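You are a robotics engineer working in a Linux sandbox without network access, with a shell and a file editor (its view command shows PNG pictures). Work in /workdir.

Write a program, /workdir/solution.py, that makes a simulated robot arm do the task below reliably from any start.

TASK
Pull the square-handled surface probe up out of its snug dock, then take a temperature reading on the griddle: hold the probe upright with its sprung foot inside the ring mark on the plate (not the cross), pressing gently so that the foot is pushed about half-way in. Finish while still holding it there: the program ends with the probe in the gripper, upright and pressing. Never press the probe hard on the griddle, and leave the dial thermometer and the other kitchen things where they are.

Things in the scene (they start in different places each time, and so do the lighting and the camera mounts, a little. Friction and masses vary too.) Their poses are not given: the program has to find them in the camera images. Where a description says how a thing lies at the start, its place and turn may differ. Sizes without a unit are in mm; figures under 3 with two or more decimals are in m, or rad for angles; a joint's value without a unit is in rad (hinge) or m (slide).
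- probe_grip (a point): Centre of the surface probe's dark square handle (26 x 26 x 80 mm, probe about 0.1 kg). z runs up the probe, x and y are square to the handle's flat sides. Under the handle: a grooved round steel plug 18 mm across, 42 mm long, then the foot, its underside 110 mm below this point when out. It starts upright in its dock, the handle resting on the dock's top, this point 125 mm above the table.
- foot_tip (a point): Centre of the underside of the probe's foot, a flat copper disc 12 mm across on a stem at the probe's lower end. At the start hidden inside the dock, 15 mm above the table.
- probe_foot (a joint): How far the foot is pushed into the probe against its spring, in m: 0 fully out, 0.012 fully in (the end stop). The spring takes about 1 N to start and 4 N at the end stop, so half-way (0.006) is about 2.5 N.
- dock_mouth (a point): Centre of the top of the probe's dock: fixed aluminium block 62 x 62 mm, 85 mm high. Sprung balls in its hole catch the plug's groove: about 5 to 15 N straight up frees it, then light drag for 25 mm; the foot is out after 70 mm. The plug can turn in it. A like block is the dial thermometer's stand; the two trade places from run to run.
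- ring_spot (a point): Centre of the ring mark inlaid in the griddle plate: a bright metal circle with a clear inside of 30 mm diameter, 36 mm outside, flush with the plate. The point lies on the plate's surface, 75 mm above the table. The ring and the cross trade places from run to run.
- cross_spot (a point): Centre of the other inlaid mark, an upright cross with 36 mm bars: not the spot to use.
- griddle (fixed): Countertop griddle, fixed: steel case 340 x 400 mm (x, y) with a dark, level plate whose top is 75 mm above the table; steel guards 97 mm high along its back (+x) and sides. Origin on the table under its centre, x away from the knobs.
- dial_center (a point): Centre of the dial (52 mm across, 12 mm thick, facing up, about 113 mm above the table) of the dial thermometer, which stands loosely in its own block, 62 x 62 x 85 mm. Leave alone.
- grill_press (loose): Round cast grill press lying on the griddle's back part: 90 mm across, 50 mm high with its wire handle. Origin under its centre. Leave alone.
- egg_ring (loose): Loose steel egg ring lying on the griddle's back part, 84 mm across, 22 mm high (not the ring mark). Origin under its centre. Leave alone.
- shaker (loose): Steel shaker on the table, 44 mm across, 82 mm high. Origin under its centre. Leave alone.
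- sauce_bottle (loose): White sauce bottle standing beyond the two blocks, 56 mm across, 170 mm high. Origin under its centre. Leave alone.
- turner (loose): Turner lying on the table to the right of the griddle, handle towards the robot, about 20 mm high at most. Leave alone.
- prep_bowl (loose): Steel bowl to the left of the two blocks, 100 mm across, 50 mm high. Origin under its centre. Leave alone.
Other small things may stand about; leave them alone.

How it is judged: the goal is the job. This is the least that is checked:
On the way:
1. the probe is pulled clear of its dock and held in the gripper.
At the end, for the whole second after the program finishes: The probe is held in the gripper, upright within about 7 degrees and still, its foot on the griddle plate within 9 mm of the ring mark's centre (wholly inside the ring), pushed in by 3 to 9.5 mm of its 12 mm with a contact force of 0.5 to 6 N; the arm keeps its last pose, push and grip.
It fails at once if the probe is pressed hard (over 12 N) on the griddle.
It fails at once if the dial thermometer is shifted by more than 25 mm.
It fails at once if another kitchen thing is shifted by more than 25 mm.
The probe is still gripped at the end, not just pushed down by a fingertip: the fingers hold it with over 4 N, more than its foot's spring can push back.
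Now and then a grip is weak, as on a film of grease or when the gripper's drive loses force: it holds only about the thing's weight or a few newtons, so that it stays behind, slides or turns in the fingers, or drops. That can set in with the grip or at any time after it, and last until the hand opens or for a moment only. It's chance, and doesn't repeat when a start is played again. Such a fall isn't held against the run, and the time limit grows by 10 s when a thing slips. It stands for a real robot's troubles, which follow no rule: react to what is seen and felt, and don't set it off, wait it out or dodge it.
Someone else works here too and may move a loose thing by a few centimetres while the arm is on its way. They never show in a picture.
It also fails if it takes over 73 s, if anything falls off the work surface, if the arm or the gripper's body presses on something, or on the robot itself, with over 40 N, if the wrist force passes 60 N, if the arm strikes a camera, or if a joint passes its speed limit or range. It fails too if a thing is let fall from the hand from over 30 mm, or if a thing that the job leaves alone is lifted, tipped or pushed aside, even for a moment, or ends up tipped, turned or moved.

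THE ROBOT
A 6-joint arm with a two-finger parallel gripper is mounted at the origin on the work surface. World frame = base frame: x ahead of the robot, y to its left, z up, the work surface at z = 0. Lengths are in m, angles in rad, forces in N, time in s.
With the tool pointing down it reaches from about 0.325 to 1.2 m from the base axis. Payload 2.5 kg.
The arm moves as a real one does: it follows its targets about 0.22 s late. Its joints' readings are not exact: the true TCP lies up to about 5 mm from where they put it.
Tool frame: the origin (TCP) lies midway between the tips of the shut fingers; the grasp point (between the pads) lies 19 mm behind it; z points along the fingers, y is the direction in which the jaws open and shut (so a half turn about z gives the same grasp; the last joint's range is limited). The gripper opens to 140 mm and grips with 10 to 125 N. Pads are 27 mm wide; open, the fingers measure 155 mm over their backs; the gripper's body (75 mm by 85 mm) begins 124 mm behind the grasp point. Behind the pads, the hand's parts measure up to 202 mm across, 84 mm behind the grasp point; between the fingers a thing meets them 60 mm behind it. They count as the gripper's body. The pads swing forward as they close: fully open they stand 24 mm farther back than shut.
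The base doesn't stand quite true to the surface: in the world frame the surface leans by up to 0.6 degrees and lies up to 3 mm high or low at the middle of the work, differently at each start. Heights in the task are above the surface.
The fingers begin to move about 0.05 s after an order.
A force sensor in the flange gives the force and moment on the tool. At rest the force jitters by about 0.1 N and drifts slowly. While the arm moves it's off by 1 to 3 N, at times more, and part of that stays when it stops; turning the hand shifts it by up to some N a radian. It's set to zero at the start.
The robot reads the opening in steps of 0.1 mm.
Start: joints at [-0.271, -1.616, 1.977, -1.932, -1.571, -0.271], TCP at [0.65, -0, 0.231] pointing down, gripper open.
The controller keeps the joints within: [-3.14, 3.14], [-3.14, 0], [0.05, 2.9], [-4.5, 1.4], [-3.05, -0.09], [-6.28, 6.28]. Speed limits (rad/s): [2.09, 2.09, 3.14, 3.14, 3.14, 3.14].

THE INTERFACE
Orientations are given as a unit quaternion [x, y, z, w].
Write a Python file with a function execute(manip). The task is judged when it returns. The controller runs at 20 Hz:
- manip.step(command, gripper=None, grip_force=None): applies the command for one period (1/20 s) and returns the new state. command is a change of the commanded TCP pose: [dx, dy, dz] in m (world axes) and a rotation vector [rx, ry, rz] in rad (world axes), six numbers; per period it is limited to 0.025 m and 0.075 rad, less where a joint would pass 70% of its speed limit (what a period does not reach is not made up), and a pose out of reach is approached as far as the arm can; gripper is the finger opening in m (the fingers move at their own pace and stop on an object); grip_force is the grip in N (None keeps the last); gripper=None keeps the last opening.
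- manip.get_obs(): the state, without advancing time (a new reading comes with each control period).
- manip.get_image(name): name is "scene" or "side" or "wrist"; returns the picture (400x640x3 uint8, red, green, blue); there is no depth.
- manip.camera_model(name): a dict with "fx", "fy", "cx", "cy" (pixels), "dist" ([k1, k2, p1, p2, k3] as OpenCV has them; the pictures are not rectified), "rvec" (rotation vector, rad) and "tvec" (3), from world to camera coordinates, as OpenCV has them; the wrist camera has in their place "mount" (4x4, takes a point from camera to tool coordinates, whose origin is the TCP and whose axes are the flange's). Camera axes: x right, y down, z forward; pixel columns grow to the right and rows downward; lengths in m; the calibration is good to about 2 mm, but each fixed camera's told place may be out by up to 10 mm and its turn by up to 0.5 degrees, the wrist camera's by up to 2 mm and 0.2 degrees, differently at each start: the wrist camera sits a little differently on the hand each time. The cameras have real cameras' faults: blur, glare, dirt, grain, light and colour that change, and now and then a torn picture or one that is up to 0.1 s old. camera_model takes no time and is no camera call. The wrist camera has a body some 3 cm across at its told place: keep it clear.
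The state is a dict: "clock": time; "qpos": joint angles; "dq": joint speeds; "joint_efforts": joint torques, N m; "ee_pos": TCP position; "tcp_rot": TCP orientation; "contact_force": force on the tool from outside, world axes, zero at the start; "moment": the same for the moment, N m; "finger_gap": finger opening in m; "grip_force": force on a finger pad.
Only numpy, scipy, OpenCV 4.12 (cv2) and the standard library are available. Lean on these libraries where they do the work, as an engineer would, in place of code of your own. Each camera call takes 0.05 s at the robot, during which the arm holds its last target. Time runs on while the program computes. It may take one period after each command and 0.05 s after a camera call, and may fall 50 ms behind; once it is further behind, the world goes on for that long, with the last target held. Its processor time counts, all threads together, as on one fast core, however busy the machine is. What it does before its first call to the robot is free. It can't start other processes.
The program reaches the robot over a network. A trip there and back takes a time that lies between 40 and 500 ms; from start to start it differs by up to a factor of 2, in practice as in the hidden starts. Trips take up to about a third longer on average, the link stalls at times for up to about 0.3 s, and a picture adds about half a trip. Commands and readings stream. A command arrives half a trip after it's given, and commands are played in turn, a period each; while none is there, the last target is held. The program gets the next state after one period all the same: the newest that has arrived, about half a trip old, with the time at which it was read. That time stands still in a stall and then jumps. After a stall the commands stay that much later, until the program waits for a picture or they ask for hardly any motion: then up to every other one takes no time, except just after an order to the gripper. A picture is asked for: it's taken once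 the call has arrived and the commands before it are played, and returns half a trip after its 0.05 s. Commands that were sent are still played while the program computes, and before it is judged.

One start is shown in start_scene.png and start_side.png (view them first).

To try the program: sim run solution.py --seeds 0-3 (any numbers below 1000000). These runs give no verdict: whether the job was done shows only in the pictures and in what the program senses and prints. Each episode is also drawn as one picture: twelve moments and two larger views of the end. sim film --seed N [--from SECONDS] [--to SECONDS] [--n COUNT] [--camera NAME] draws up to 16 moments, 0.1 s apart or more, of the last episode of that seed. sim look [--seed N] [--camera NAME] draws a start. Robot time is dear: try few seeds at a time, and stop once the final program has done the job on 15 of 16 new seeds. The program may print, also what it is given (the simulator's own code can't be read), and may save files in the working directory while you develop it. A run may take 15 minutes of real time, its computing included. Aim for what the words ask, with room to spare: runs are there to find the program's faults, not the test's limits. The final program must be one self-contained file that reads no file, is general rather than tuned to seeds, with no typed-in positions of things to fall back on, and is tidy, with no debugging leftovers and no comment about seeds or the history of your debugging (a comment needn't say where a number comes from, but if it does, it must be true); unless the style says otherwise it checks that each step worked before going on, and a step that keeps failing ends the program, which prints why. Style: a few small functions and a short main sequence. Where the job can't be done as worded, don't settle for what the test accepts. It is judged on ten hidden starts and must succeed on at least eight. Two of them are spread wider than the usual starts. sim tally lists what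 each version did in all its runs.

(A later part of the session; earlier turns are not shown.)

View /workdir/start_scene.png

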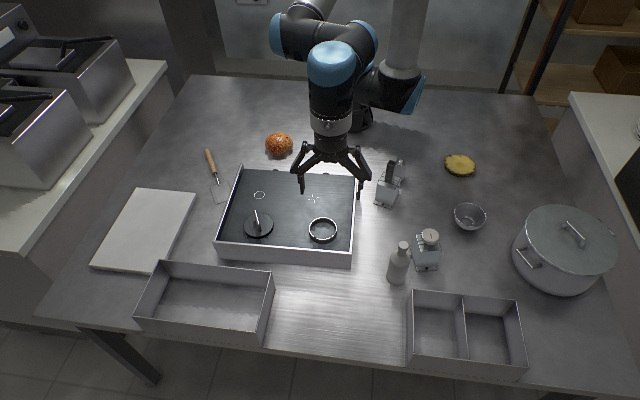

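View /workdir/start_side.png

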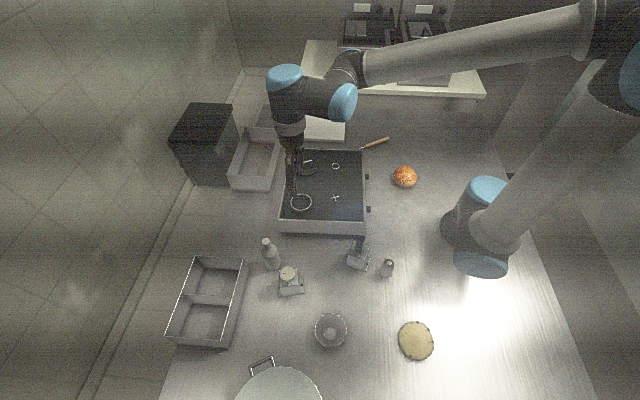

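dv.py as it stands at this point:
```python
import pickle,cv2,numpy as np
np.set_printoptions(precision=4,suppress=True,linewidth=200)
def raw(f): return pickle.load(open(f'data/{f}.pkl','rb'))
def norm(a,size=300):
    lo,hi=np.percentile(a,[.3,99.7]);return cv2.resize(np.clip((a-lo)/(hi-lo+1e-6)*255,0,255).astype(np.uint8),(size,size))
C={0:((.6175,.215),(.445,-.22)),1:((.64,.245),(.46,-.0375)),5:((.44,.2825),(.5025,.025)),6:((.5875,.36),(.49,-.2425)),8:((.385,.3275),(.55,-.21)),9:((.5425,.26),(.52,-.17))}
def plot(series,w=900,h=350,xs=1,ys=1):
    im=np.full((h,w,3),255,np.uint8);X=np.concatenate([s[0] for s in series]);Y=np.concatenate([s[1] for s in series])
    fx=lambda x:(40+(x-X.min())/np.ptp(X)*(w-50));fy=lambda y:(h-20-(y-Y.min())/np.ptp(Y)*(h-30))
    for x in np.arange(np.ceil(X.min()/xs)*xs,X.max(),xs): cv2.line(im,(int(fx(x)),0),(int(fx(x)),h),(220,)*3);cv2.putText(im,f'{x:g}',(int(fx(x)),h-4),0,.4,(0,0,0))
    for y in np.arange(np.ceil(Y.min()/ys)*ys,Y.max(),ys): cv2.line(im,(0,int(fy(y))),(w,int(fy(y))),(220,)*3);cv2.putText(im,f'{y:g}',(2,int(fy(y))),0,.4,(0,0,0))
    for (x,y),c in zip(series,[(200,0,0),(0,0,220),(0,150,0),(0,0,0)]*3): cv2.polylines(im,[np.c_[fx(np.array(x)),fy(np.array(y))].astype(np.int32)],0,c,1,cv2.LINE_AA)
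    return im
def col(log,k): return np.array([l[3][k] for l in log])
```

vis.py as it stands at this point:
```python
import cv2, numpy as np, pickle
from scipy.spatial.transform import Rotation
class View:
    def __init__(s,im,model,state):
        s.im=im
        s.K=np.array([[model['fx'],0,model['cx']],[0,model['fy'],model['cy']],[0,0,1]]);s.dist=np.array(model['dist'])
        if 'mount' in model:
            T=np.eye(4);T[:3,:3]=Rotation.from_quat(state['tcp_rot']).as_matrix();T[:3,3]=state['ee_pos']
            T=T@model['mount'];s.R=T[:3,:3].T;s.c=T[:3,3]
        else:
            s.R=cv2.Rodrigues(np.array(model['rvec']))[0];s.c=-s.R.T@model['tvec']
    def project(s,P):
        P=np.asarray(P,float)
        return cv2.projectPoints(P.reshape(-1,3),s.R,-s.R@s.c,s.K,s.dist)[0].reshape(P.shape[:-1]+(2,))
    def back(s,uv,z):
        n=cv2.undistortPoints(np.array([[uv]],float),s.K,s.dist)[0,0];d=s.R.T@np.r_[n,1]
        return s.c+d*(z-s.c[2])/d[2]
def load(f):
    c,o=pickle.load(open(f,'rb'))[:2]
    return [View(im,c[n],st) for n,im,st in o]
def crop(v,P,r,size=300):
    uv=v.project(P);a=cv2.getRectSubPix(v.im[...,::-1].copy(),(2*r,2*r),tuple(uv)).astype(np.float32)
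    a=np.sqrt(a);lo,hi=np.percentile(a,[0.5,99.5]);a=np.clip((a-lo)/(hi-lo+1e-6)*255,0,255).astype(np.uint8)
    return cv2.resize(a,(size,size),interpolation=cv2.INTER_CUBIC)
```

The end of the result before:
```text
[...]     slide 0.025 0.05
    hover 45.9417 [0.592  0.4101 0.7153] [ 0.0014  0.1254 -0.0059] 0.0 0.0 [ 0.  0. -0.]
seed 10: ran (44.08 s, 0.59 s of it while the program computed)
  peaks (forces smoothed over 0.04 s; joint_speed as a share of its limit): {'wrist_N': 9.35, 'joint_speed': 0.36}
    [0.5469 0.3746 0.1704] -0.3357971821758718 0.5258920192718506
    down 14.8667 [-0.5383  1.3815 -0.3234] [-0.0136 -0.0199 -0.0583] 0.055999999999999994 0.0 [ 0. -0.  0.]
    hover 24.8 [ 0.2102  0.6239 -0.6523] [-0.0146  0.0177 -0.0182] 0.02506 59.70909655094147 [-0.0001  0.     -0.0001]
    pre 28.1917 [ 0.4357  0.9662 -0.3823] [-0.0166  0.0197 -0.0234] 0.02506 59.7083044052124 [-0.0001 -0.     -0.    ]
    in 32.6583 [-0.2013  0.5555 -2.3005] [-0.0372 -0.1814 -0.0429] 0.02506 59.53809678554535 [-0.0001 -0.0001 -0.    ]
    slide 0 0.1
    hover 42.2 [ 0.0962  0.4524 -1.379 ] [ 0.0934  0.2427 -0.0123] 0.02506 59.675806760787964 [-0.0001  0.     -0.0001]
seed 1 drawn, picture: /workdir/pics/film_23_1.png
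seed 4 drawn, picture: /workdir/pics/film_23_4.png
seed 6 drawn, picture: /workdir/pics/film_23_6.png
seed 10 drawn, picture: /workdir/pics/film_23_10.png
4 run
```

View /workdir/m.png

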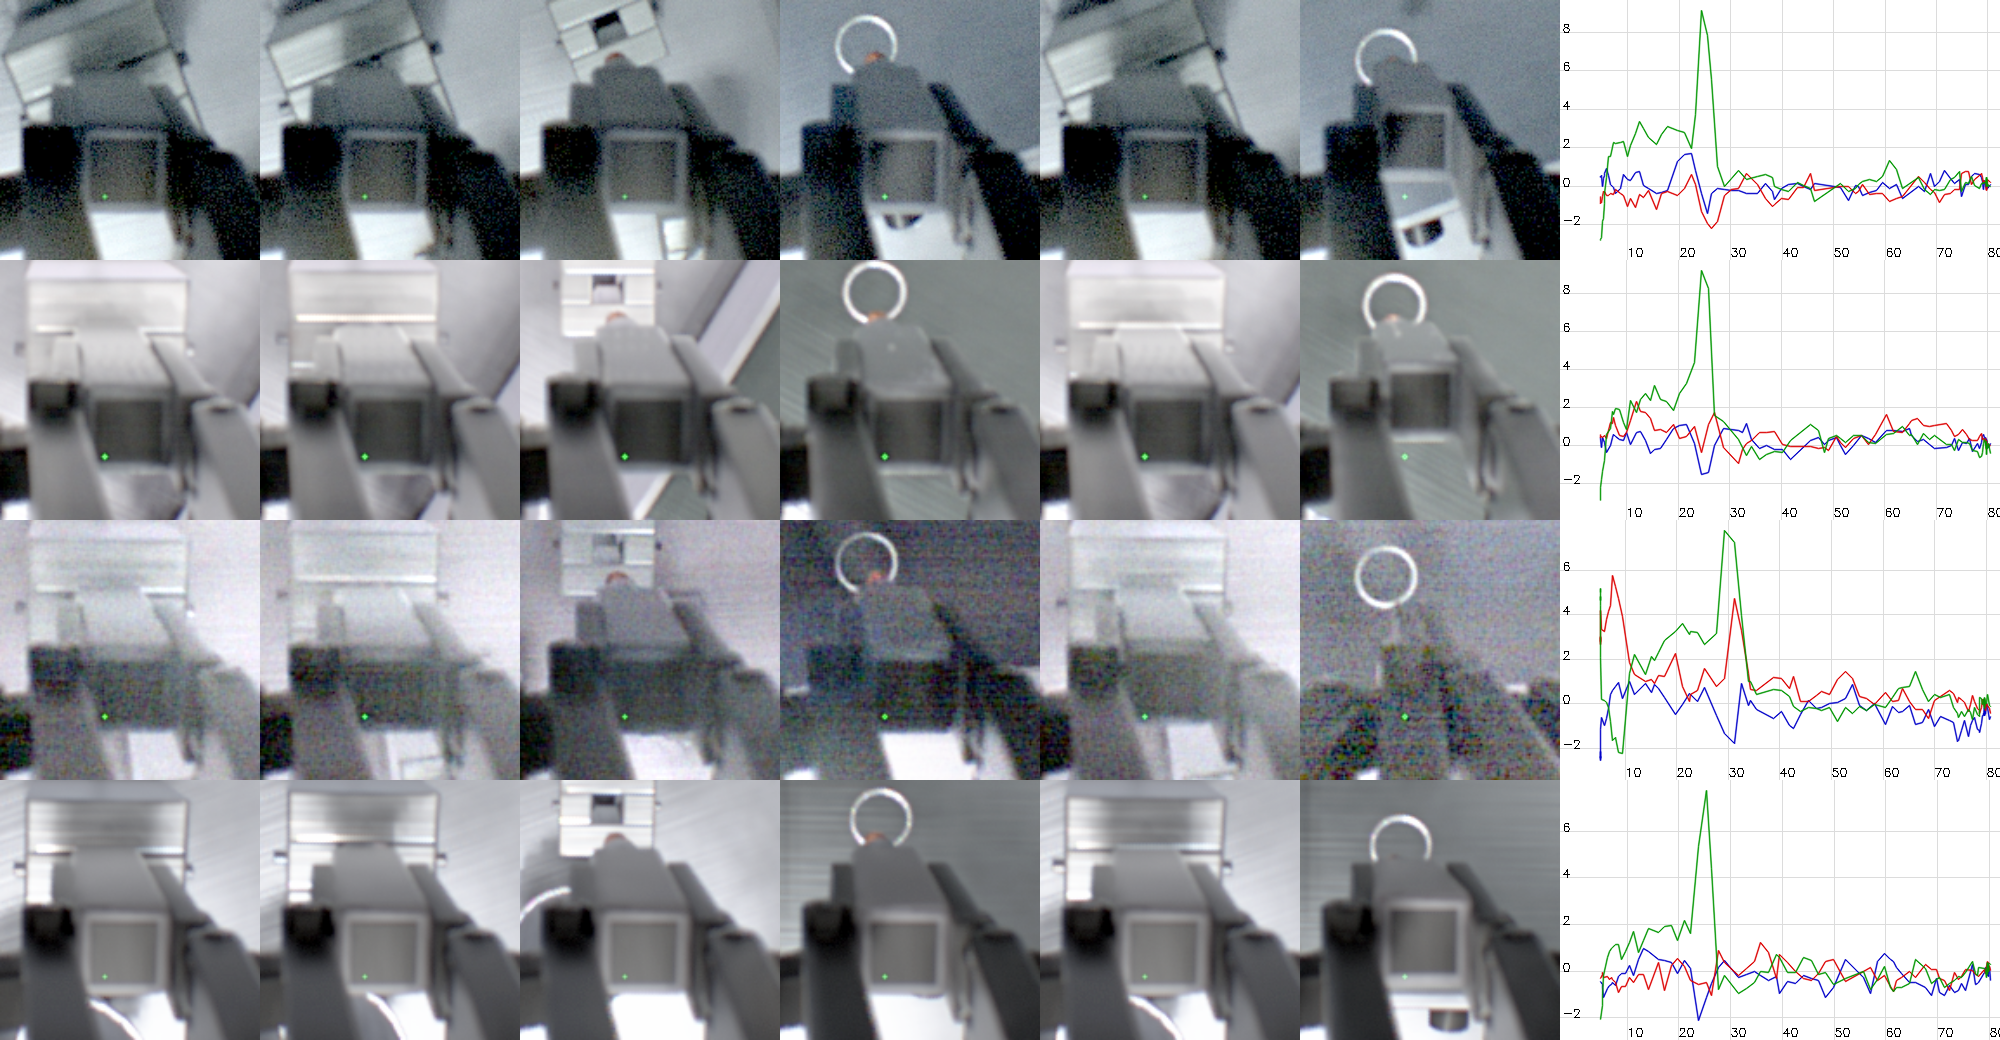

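```bash
cd /workdir; cat >> dv.py <<'E'
def grip(f):
    c,o,log=raw(f);p=(-9,-9)
    for cmd,g,gf,s in log:
        q=(s['grip_force'],s['finger_gap']*1e3)
        if abs(q[0]-p[0])>1 or (abs(q[1]-p[1])>.2 and 15<q[1]<28) or g is not None or gf is not None:
            print(f"{s['clock']:.2f} {g} {gf} grip {q[0]:.1f} gap {q[1]:.1f}",s['ee_pos'],s['contact_force'].round(1));p=q
E
python3 -c "
from dv import *
grip('c_6');print();grip('b_8')"
```

View /workdir/pics/film_23_6.png

```text
0.00 0.0 20 grip 0.0 gap 140.0 [ 0.65   -0.      0.2312] [0. 0. 0.]
0.68 None None grip 0.0 gap 23.9 [ 0.6301 -0.0001  0.264 ] [ 1.   0.7 -1.4]
3.88 0.056 None grip 0.0 gap 0.0 [0.5  0.   0.48] [-0.6  0.  -1. ]
4.34 None None grip 0.0 gap 18.2 [0.5    0.0001 0.4799] [-0.6  0.1 -0.9]
15.22 0 15 grip 0.0 gap 56.0 [0.5856 0.3574 0.1189] [-0.1  0.4  0.4]
15.78 None None grip 13.8 gap 25.6 [0.5855 0.3574 0.1189] [-0.8  0.2  6.5]
15.83 None None grip 17.6 gap 25.6 [0.5856 0.3575 0.119 ] [0.5 2.1 0.2]
15.97 0 60 grip 17.6 gap 25.6 [0.5856 0.3575 0.119 ] [0.5 2.  0.5]
16.87 None None grip 58.7 gap 24.9 [0.5857 0.3576 0.1191] [0.4 1.9 1.8]
28.98 None 10 grip 59.7 gap 24.9 [0.5693 0.2411 0.2994] [-0.5  1.2 -2.3]
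30.37 None None grip 57.9 gap 24.9 [0.5854 0.3573 0.2005] [-0.4 -1.3 -1.4]
30.42 None None grip 16.2 gap 25.8 [0.5854 0.3573 0.1999] [-0.7 -0.5 -1.2]
30.43 None None grip 14.3 gap 25.8 [0.5854 0.3573 0.1997] [-0.8 -0.2 -1.1]
30.48 None None grip 12.2 gap 25.8 [0.5855 0.3573 0.1994] [-0.2 -0.1 -0.6]
35.98 0.056 None grip 12.8 gap 25.8 [0.5857 0.3577 0.1243] [-2.7  2.9  3.9]
36.33 None None grip 0.0 gap 26.6 [0.5857 0.3577 0.1243] [-0.4  0.3  0.3]
38.29 0 15 grip 0.0 gap 56.0 [0.5868 0.3573 0.1437] [-0.1 -0.3 -0.6]
38.83 None None grip 9.0 gap 25.5 [0.5868 0.3573 0.1439] [-1.2 -3.3  7.9]
38.86 None None grip 16.5 gap 25.3 [0.5869 0.3574 0.1441] [0.1 1.1 0. ]
39.02 0 60 grip 16.6 gap 25.3 [0.5869 0.3575 0.1441] [-0.2  1.7  0. ]
39.07 None None grip 8.8 gap 25.6 [0.5868 0.3575 0.144 ] [-0.4  2.2 -0.2]
39.12 None None grip 6.5 gap 25.8 [0.5868 0.3575 0.144 ] [-0.3  1.9 -0.4]
40.32 None None grip 5.2 gap 25.8 [0.5867 0.3574 0.1521] [-1.2  1.1  0.4]
40.87 None None grip 6.0 gap 25.5 [0.5867 0.3573 0.1665] [-0.1  0.6 -1. ]
40.93 None None grip 5.9 gap 25.2 [0.5867 0.3573 0.1694] [-0.9 -0.4 -0.9]
40.97 None None grip 0.0 gap 17.4 [0.5867 0.3573 0.1713] [ 0.1  0.3 -0.4]

0.00 0.0 20 grip 0.0 gap 140.0 [0.65   0.     0.2312] [0. 0. 0.]
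3.69 0.056 None grip 0.0 gap 0.0 [ 0.5  -0.    0.48] [ 0.4  1.1 -0. ]
4.10 None None grip 0.0 gap 24.4 [ 0.5    -0.0001  0.4799] [0.4 1.4 0.1]
18.64 0 15 grip 0.0 gap 56.0 [0.375  0.3327 0.1125] [-2.8  4.4 -0.5]
19.06 None None grip 13.2 gap 25.8 [0.375  0.3328 0.1125] [-4.   4.8  6. ]
19.11 None None grip 16.7 gap 25.8 [0.375  0.3327 0.1125] [-2.8  4.4  0.1]
19.36 None None grip 4.3 gap 25.9 [0.375  0.3327 0.1125] [-2.5  4.4 -0.4]
19.43 None None grip 3.2 gap 25.9 [0.375  0.3327 0.1125] [-2.6  4.2 -0.1]
20.22 0 60 grip 3.1 gap 25.9 [0.375  0.3327 0.1125] [-2.8  4.6 -0.2]
23.91 None None grip 0.0 gap 24.8 [0.375  0.3327 0.1664] [-1.9  3.3 -0.9]
```

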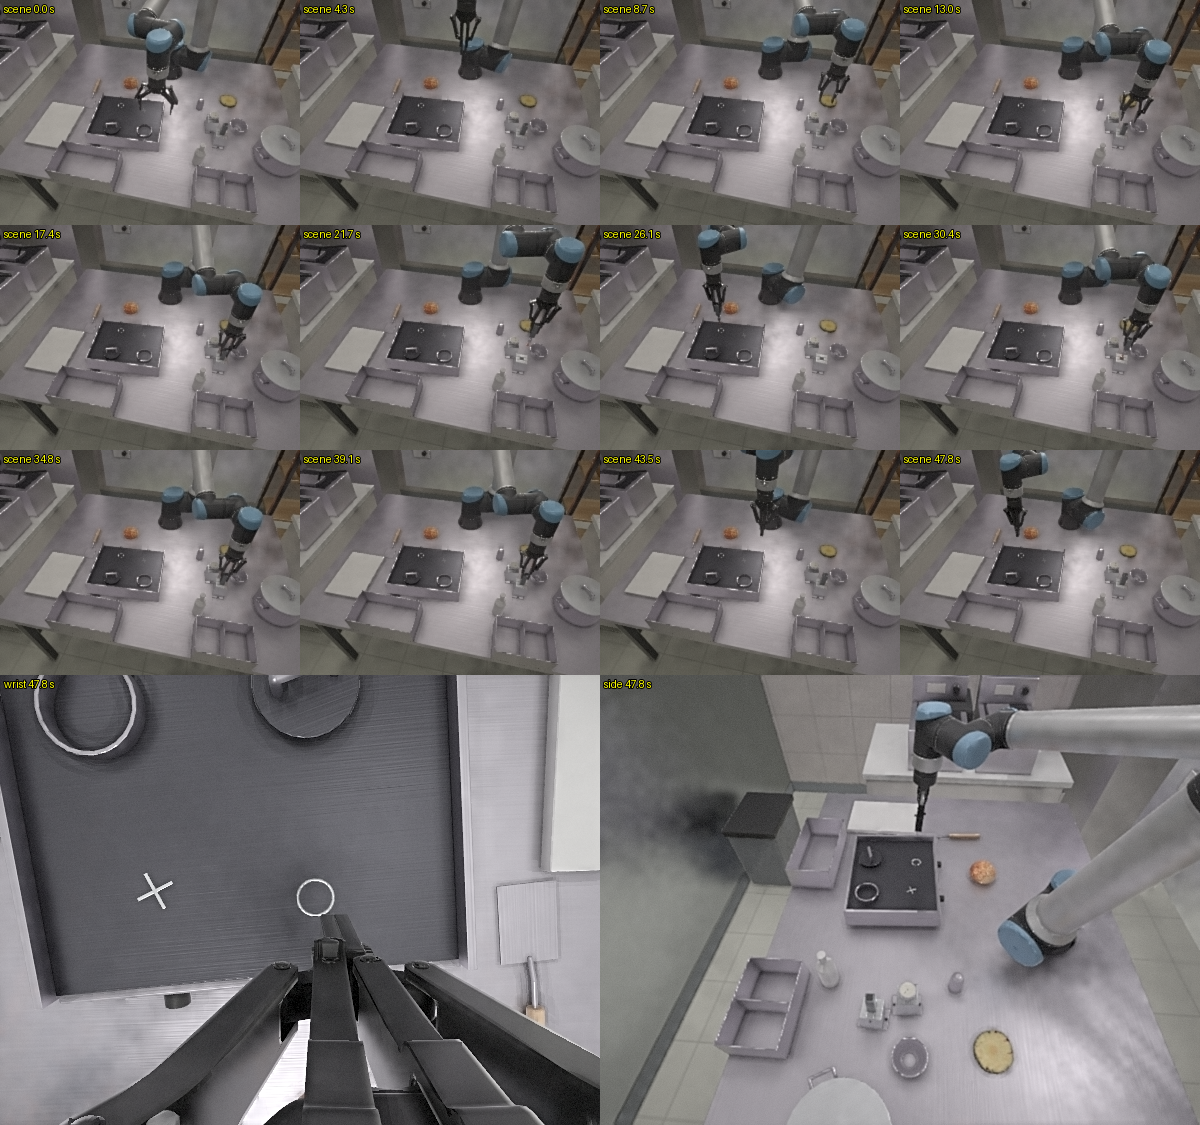

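```bash
cd /workdir; python3 - <<'E'
from dv import *
c,o,log=raw('c_6')
for cmd,g,gf,s in log:
    if 30.2<s['clock']<31.3: print(f"{s['clock']:.2f} {s['grip_force']:.1f} {s['finger_gap']*1e3:.1f}",s['contact_force'].round(1),s['moment'].round(2))
E
cat > t5.py <<'E'
from dv import *
exec(open('core.py').read())
cases=[('b_0',8,(9,10,11,14)),('b_5',8,(9,10,11,14))]+[(f'c_{s}',6,(7,8,9,10,11,13)) for s in(1,4,6,10)]
def handview(im,c): return View(im,c['wrist'],dict(tcp_rot=[1,0,0,0],ee_pos=np.zeros(3)))
if __name__=='__main__':
  rows=[]
  for f,r,idx in cases:
    c,o,log=raw(f)
    P=[handview(o[i][1],c).plan(np.array([.005,0,.055]),(.04,.025),.00025) for i in (r,)+idx]
    x=np.arange(321)*.25-35
    row=np.hstack([plot([(x,p[80:125].mean(0)) for p in P],700,300,5,1)]+[cv2.resize(norm(p.T),(187,300)) for p in P]);rows.append(np.pad(row,((0,0),(0,2009-row.shape[1]),(0,0)))) if 0 else None
E
python3 - <<'E'
from t5 import *
rows=[]
for f,r,idx in cases:
    c,o,log=raw(f)
    P=[handview(o[i][1],c).plan(np.array([.005,0,.055]),(.04,.025),.00025) for i in (r,)+idx]
    x=np.arange(321)*.25-35
    row=np.hstack([plot([(x,p[80:125].mean(0)) for p in P[:5]],700,300,5,1)]+[cv2.cvtColor(cv2.resize(norm(p.T),(187,300)),8) for p in P]);rows.append(np.pad(row,((0,0),(0,2009-row.shape[1]),(0,0))))
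cv2.imwrite('m.png',np.vstack(rows))
E
```

View /workdir/m.png

```text
30.25 59.7 24.9 [-0.7 -0.2 -1.6] [-0.02  0.02  0.  ]
30.32 59.7 24.9 [-0.5 -0.6 -1.7] [-0.    0.    0.01]
30.37 57.9 24.9 [-0.4 -1.3 -1.4] [-0.03  0.    0.02]
30.42 16.2 25.8 [-0.7 -0.5 -1.2] [-0.01  0.02  0.  ]
30.43 14.3 25.8 [-0.8 -0.2 -1.1] [-0.    0.02 -0.01]
30.48 12.2 25.8 [-0.2 -0.1 -0.6] [-0.    0.02  0.  ]
30.53 12.4 25.8 [-0.1  0.  -1.1] [-0.01  0.03 -0.01]
30.63 12.4 25.8 [-0.5 -0.3 -1. ] [-0.    0.03 -0.02]
30.68 12.4 25.8 [-0.6  0.2 -0.9] [-0.02  0.02 -0.02]
30.73 12.4 25.8 [-0.4  0.2 -1.3] [-0.01  0.   -0.  ]
30.77 12.4 25.8 [-0.4 -0.1 -0.8] [-0.01  0.02 -0.01]
30.82 12.4 25.8 [-0.3 -0.1 -1.1] [-0.    0.02 -0.01]
30.84 12.4 25.8 [-0.1  0.1 -1.2] [-0.02  0.02 -0.  ]
30.84 12.4 25.8 [-0.1  0.1 -1.2] [-0.02  0.02 -0.  ]
30.98 12.4 25.8 [-0.3  0.1 -0.9] [-0.01  0.03 -0.02]
31.02 12.4 25.8 [-0.4  0.1 -0.9] [-0.01  0.02 -0.01]
31.07 12.4 25.8 [-0.6  0.  -1. ] [-0.01  0.03 -0.02]
31.12 12.4 25.8 [-0.4  0.1 -0.8] [-0.01  0.02 -0.  ]
31.12 12.4 25.8 [-0.6  0.1 -0.9] [-0.01  0.02 -0.01]
31.18 12.4 25.8 [-0.3 -0.1 -0.9] [-0.02  0.03 -0.  ]
31.23 12.4 25.8 [-0.6 -0.1 -0.9] [ 0.    0.02 -0.01]
```

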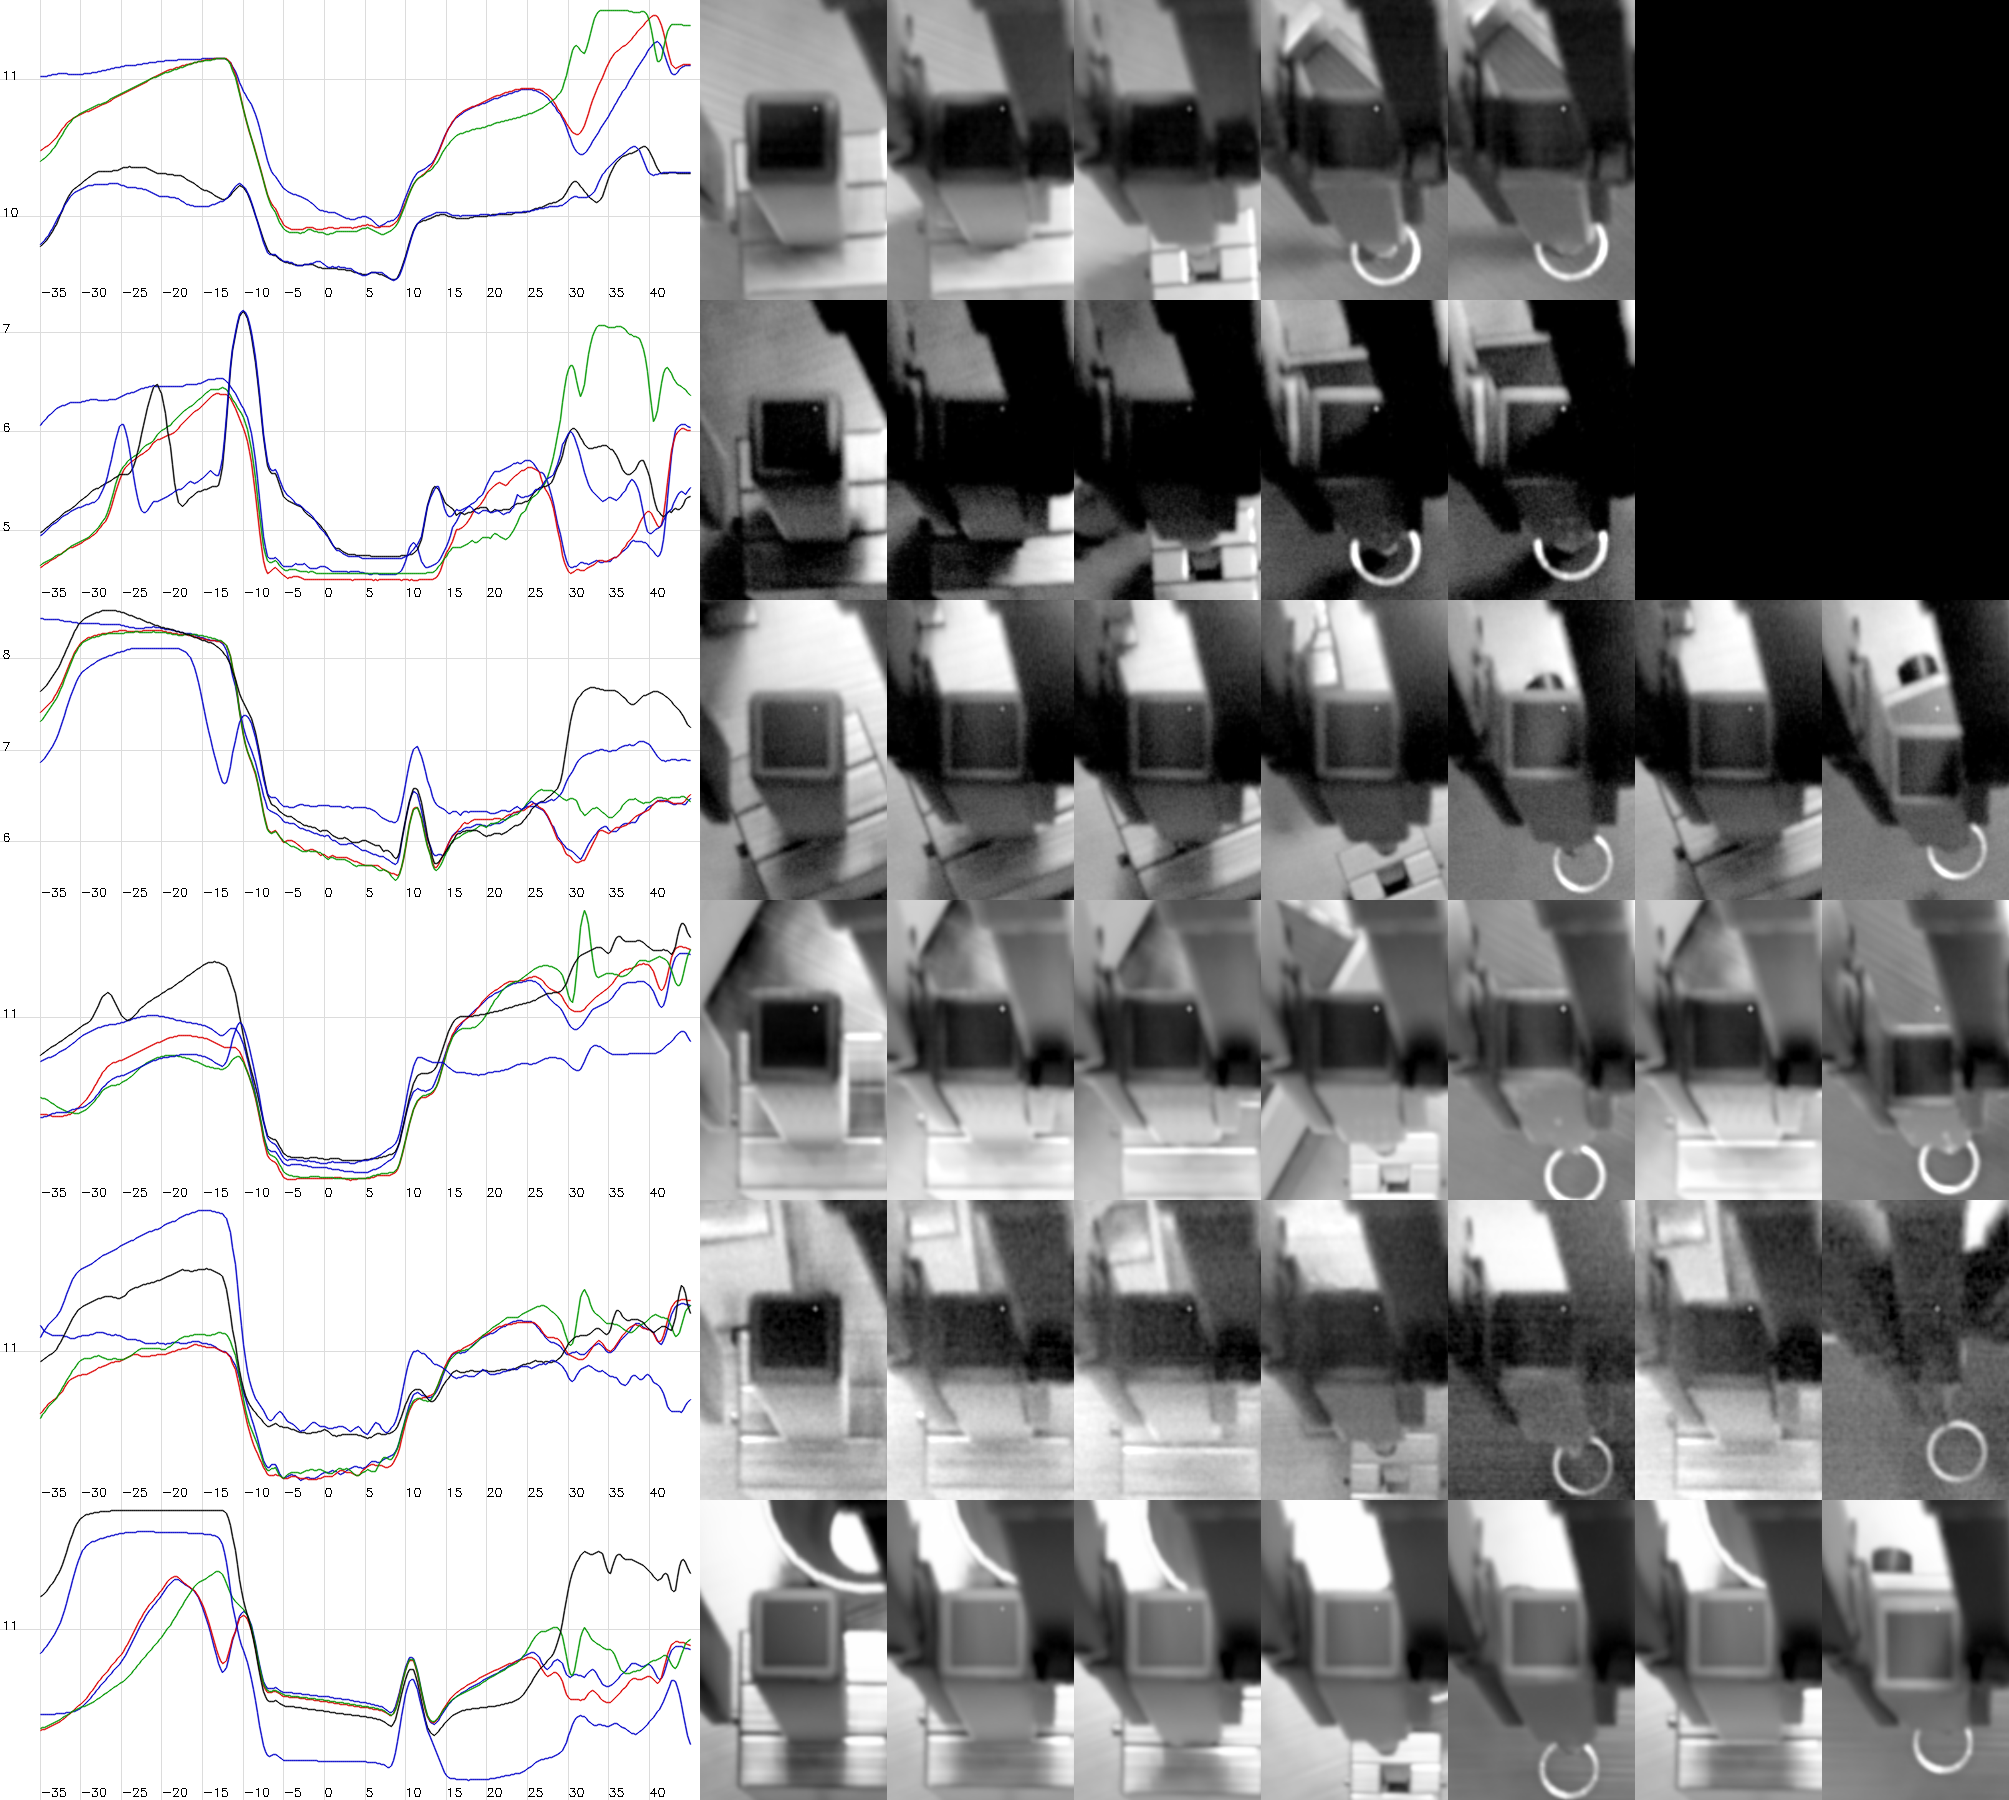

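```bash
cd /workdir; cat > t6.py <<'E'
from t5 import *
exec(open('m2.py').read())
import time
def edge(a,b,n,w=.0012,k=8):
    e=np.linspace(a,b,k)/1000;n=np.array(n)*w;return np.array([e+n,e-n])
low=np.stack([edge([13,-12,-81],[13,-6,-81],[1,0,0]),edge([13,6,-81],[13,12,-81],[1,0,0]),edge([13,-13,-81],[13,-13,-60],[0,1,0]),edge([13,13,-81],[13,13,-60],[0,1,0])],1)
arc=circle(36)[np.r_[-2:6]]
low=np.concatenate([low,np.array([arc*.0072,arc*.0048])[:,None]-.150*UP],1)
def posed(pts,s,t,o):
    piv=-.030*UP
    return (pts-piv)@Rotation.from_rotvec([0,t,0]).as_matrix().T+piv+o-np.asarray(s)[...,None,None,None,None]*UP
def amatch(v,p):
    c=(v.sample(p[...,0,:,:,:])-v.sample(p[...,1,:,:,:])).mean(-1);c=np.abs(c);return (c/np.sqrt(c+.02)).mean(-1)
cap=cap_outline(10)
for f,r,idx in cases:
    c,o,log=raw(f);v=handview(o[r][1],c)
    ref,sc=maximise(lambda p:match([v],cap+np.r_[p,.055]),np.zeros(2),np.ones(2)*.001);ref=np.r_[ref,.055];print(f,ref*1e3,sc)
    for i in idx:
        v=handview(o[i][1],c);S=np.arange(-20,50,.5)/1e3;T=np.arange(-.2,.201,.01)
        A=np.array([match([v],posed(cap,S,t,ref)) for t in T]);B=np.array([amatch(v,posed(low,S,t,ref)) for t in T])
        out=f'  {i} 1d {S[A[20].argmax()]*1e3:5.1f} {A[20].max():.2f}'
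        for w in(0,.3,1):
            a,b=np.unravel_index((A+w*B).argmax(),A.shape);out+=f' | {S[b]*1e3:5.1f} {T[a]:5.2f} {A[a,b]:.2f}'
        print(out)
E
python3 t6.py
```

```text
b_0 [ 1.0322 -0.6487 55.    ] 0.5863158106803894
  9 1d  -1.5 0.36 |  -2.0  0.01 0.36 |  -3.0  0.03 0.36 |  -2.5  0.03 0.35
  10 1d  -1.5 0.35 |  -2.0  0.01 0.35 |  -2.5  0.02 0.35 |  -2.5  0.02 0.35
  11 1d   0.0 0.22 |  -0.5  0.01 0.22 |  -2.0  0.04 0.22 |  49.0 -0.01 -0.03
  14 1d   0.5 0.23 |  -0.5  0.02 0.23 |  -0.5  0.02 0.23 |  45.0  0.01 -0.02
b_5 [ 1.0492  0.2928 55.    ] 0.909874439239502
  9 1d  -1.0 0.29 |  -7.0  0.20 0.31 |  -4.0  0.04 0.30 |  -3.0  0.04 0.30
  10 1d  -1.0 0.26 |   9.0 -0.15 0.31 |   9.5 -0.16 0.31 |  -4.0  0.03 0.26
  11 1d   2.5 0.26 |  -4.5  0.12 0.41 |   0.5  0.06 0.35 |  49.5 -0.01 0.01
  14 1d   2.5 0.30 |  -4.0  0.11 0.42 |   0.0  0.04 0.34 |  24.0 -0.02 0.16
c_1 [ 1.0302  0.333  55.    ] 0.8306021690368652
  7 1d   0.0 0.39 |   0.0  0.00 0.39 |   1.5 -0.03 0.38 |  -1.0  0.02 0.37
  8 1d  -0.5 0.39 |   0.5 -0.02 0.39 |   1.5 -0.03 0.39 |  -3.5  0.04 0.33
  9 1d   0.0 0.33 |   5.5 -0.06 0.34 |  -1.0  0.02 0.31 |  -1.5  0.02 0.30
  10 1d   1.5 0.28 |   4.0 -0.05 0.32 |   1.0  0.01 0.27 |   0.5  0.02 0.26
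  11 1d   0.0 0.40 |   0.0  0.00 0.40 |  -0.5  0.01 0.40 |  -1.0  0.01 0.40
  13 1d  28.0 0.30 |  30.0 -0.03 0.31 |  28.5 -0.01 0.31 |  34.0 -0.10 0.29
c_4 [ 0.7968  0.016  55.    ] 0.5935928225517273
  7 1d   0.0 0.34 |  -1.0  0.02 0.34 |  -2.5  0.05 0.33 |  -3.0  0.05 0.33
  8 1d   0.0 0.31 |  -1.0  0.02 0.32 |  -1.0  0.02 0.32 |  -1.5  0.02 0.32
  9 1d  -1.0 0.34 |  -2.5  0.03 0.35 |  -1.5  0.01 0.34 |  -2.0  0.01 0.34
  10 1d   0.5 0.26 |   0.0  0.01 0.27 |   0.0  0.01 0.27 |   0.0  0.01 0.27
  11 1d   0.0 0.33 |  -1.0  0.02 0.33 |  -2.0  0.04 0.33 |  -2.0  0.04 0.33
  13 1d  26.0 0.35 |  25.0  0.01 0.35 |  22.0  0.05 0.33 |  22.0  0.06 0.32
c_6 [ 0.5625 -0.0965 55.    ] 0.5199189782142639
  7 1d  -1.5 0.30 |  -4.5  0.04 0.31 |  -4.5  0.04 0.31 |  -6.5  0.07 0.30
  8 1d  -2.0 0.30 |  -4.0  0.03 0.31 |  -4.0  0.03 0.31 |  -4.0  0.03 0.31
  9 1d  -3.0 0.26 |  -6.5  0.05 0.27 |  -3.5  0.01 0.27 |  -3.5  0.01 0.27
  10 1d  -2.5 0.29 |  -3.0  0.01 0.29 |  -3.0  0.01 0.29 |  -3.0  0.01 0.29
  11 1d   4.5 0.26 |   2.0  0.04 0.26 |   1.0  0.05 0.26 |   0.0  0.07 0.25
  13 1d  -2.5 0.20 |  -7.0  0.05 0.23 |  -9.5  0.10 0.21 |  -9.5  0.10 0.21
c_10 [ 1.0595  0.5152 55.    ] 0.5587157607078552
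  7 1d   0.0 0.17 |   4.5 -0.07 0.20 |   2.5 -0.04 0.20 |   2.5 -0.04 0.20
  8 1d  -1.0 0.19 |   3.5 -0.06 0.20 |  -0.5 -0.01 0.19 |  -0.5 -0.01 0.19
  9 1d  -1.5 0.23 |  -0.5 -0.02 0.23 |  -3.0  0.02 0.21 |  -3.0  0.02 0.21
  10 1d  -1.0 0.19 |   2.5 -0.04 0.19 |  -1.5  0.01 0.18 |  -1.5  0.01 0.18
  11 1d   0.0 0.17 |   4.5 -0.07 0.20 |   6.0 -0.09 0.20 |  -0.5 -0.01 0.18
  13 1d   9.0 0.21 |   6.5  0.03 0.22 |   9.5 -0.01 0.21 |   9.5 -0.01 0.21
```

```bash
cd /workdir; python3 - <<'E'
from vis import *
r=[]
for f,P in(('b_0',(.4495,-.2196,.11)),('b_5',(.5032,.0268,.11))):
    V=load(f'data/{f}.pkl');r+=[crop(V[i],P,30,450) for i in(12,13)]
cv2.imwrite('m.png',np.hstack(r))
E
```

View /workdir/m.png

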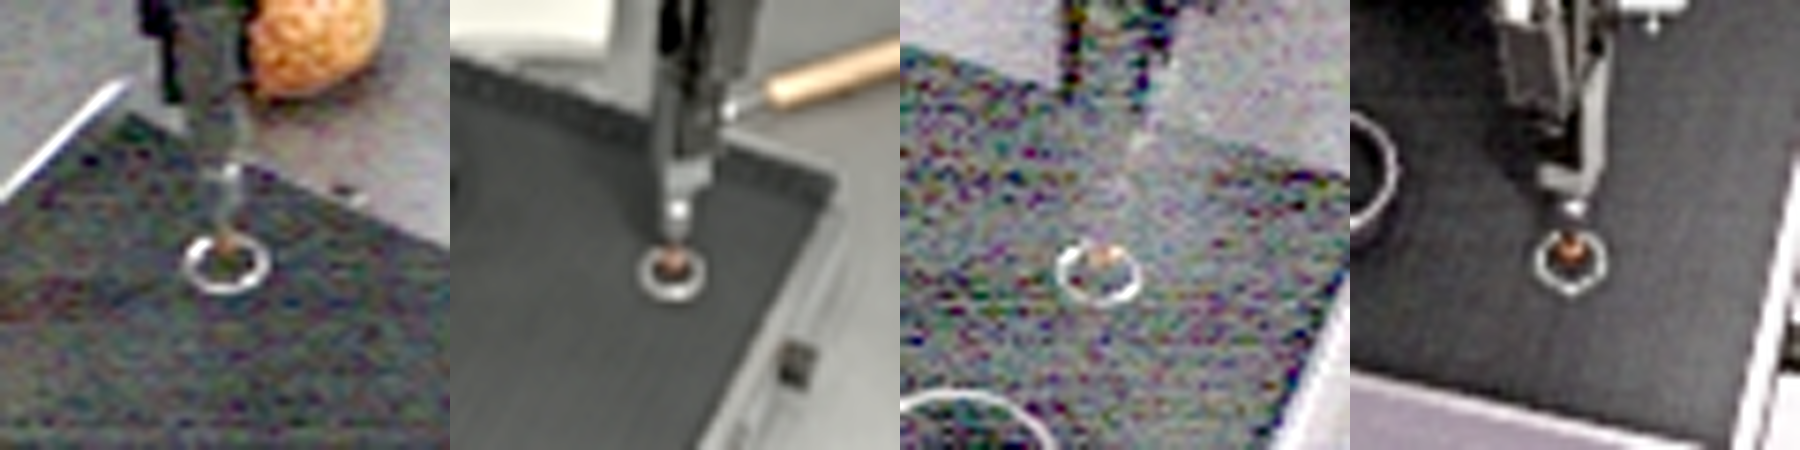

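```bash
cd /workdir; python3 - <<'E'
from dv import *
for f,a,b in(('b_8',21.3,24.2),('c_6',39.3,41.2)):
  c,o,log=raw(f)
  print([(round(s['ee_pos'][2]*1e3),round(float(s['contact_force'][2]),1),round(s['grip_force'],1)) for cmd,g,gf,s in log[::2] if a<s['clock']<b])
E
```

```text
[(113, 0.1, 3.1), (113, -0.4, 3.1), (112, -0.1, 3.1), (113, -0.5, 3.1), (113, -0.3, 3.1), (113, -0.6, 3.0), (115, -1.0, 2.9), (116, -1.2, 2.8), (119, -1.1, 2.5), (122, -0.4, 3.1), (126, -0.7, 3.1), (129, -0.1, 3.1), (132, -1.4, 3.1), (135, 0.0, 3.1), (139, -0.3, 3.1), (140, -1.3, 3.1), (142, -0.7, 3.1), (144, -0.6, 3.1), (146, -1.6, 3.1), (150, -1.0, 3.1), (162, -1.7, 3.1), (171, -0.3, 0.0), (181, -1.4, 0.0), (193, -0.3, 0.0)]
[(144, -0.3, 6.2), (144, -0.2, 6.2), (144, -0.3, 6.2), (144, -0.1, 6.2), (144, -0.3, 6.2), (144, -0.2, 6.2), (144, -0.6, 6.2), (144, -0.8, 6.2), (145, -0.5, 6.1), (150, 0.4, 5.6), (154, -1.2, 5.0), (157, -0.5, 5.2), (159, -0.7, 6.0), (161, -0.2, 6.0), (163, -1.3, 6.0), (166, -1.0, 6.0), (169, -0.9, 5.9), (175, -0.6, 0.0), (186, -0.6, 0.0)]
```

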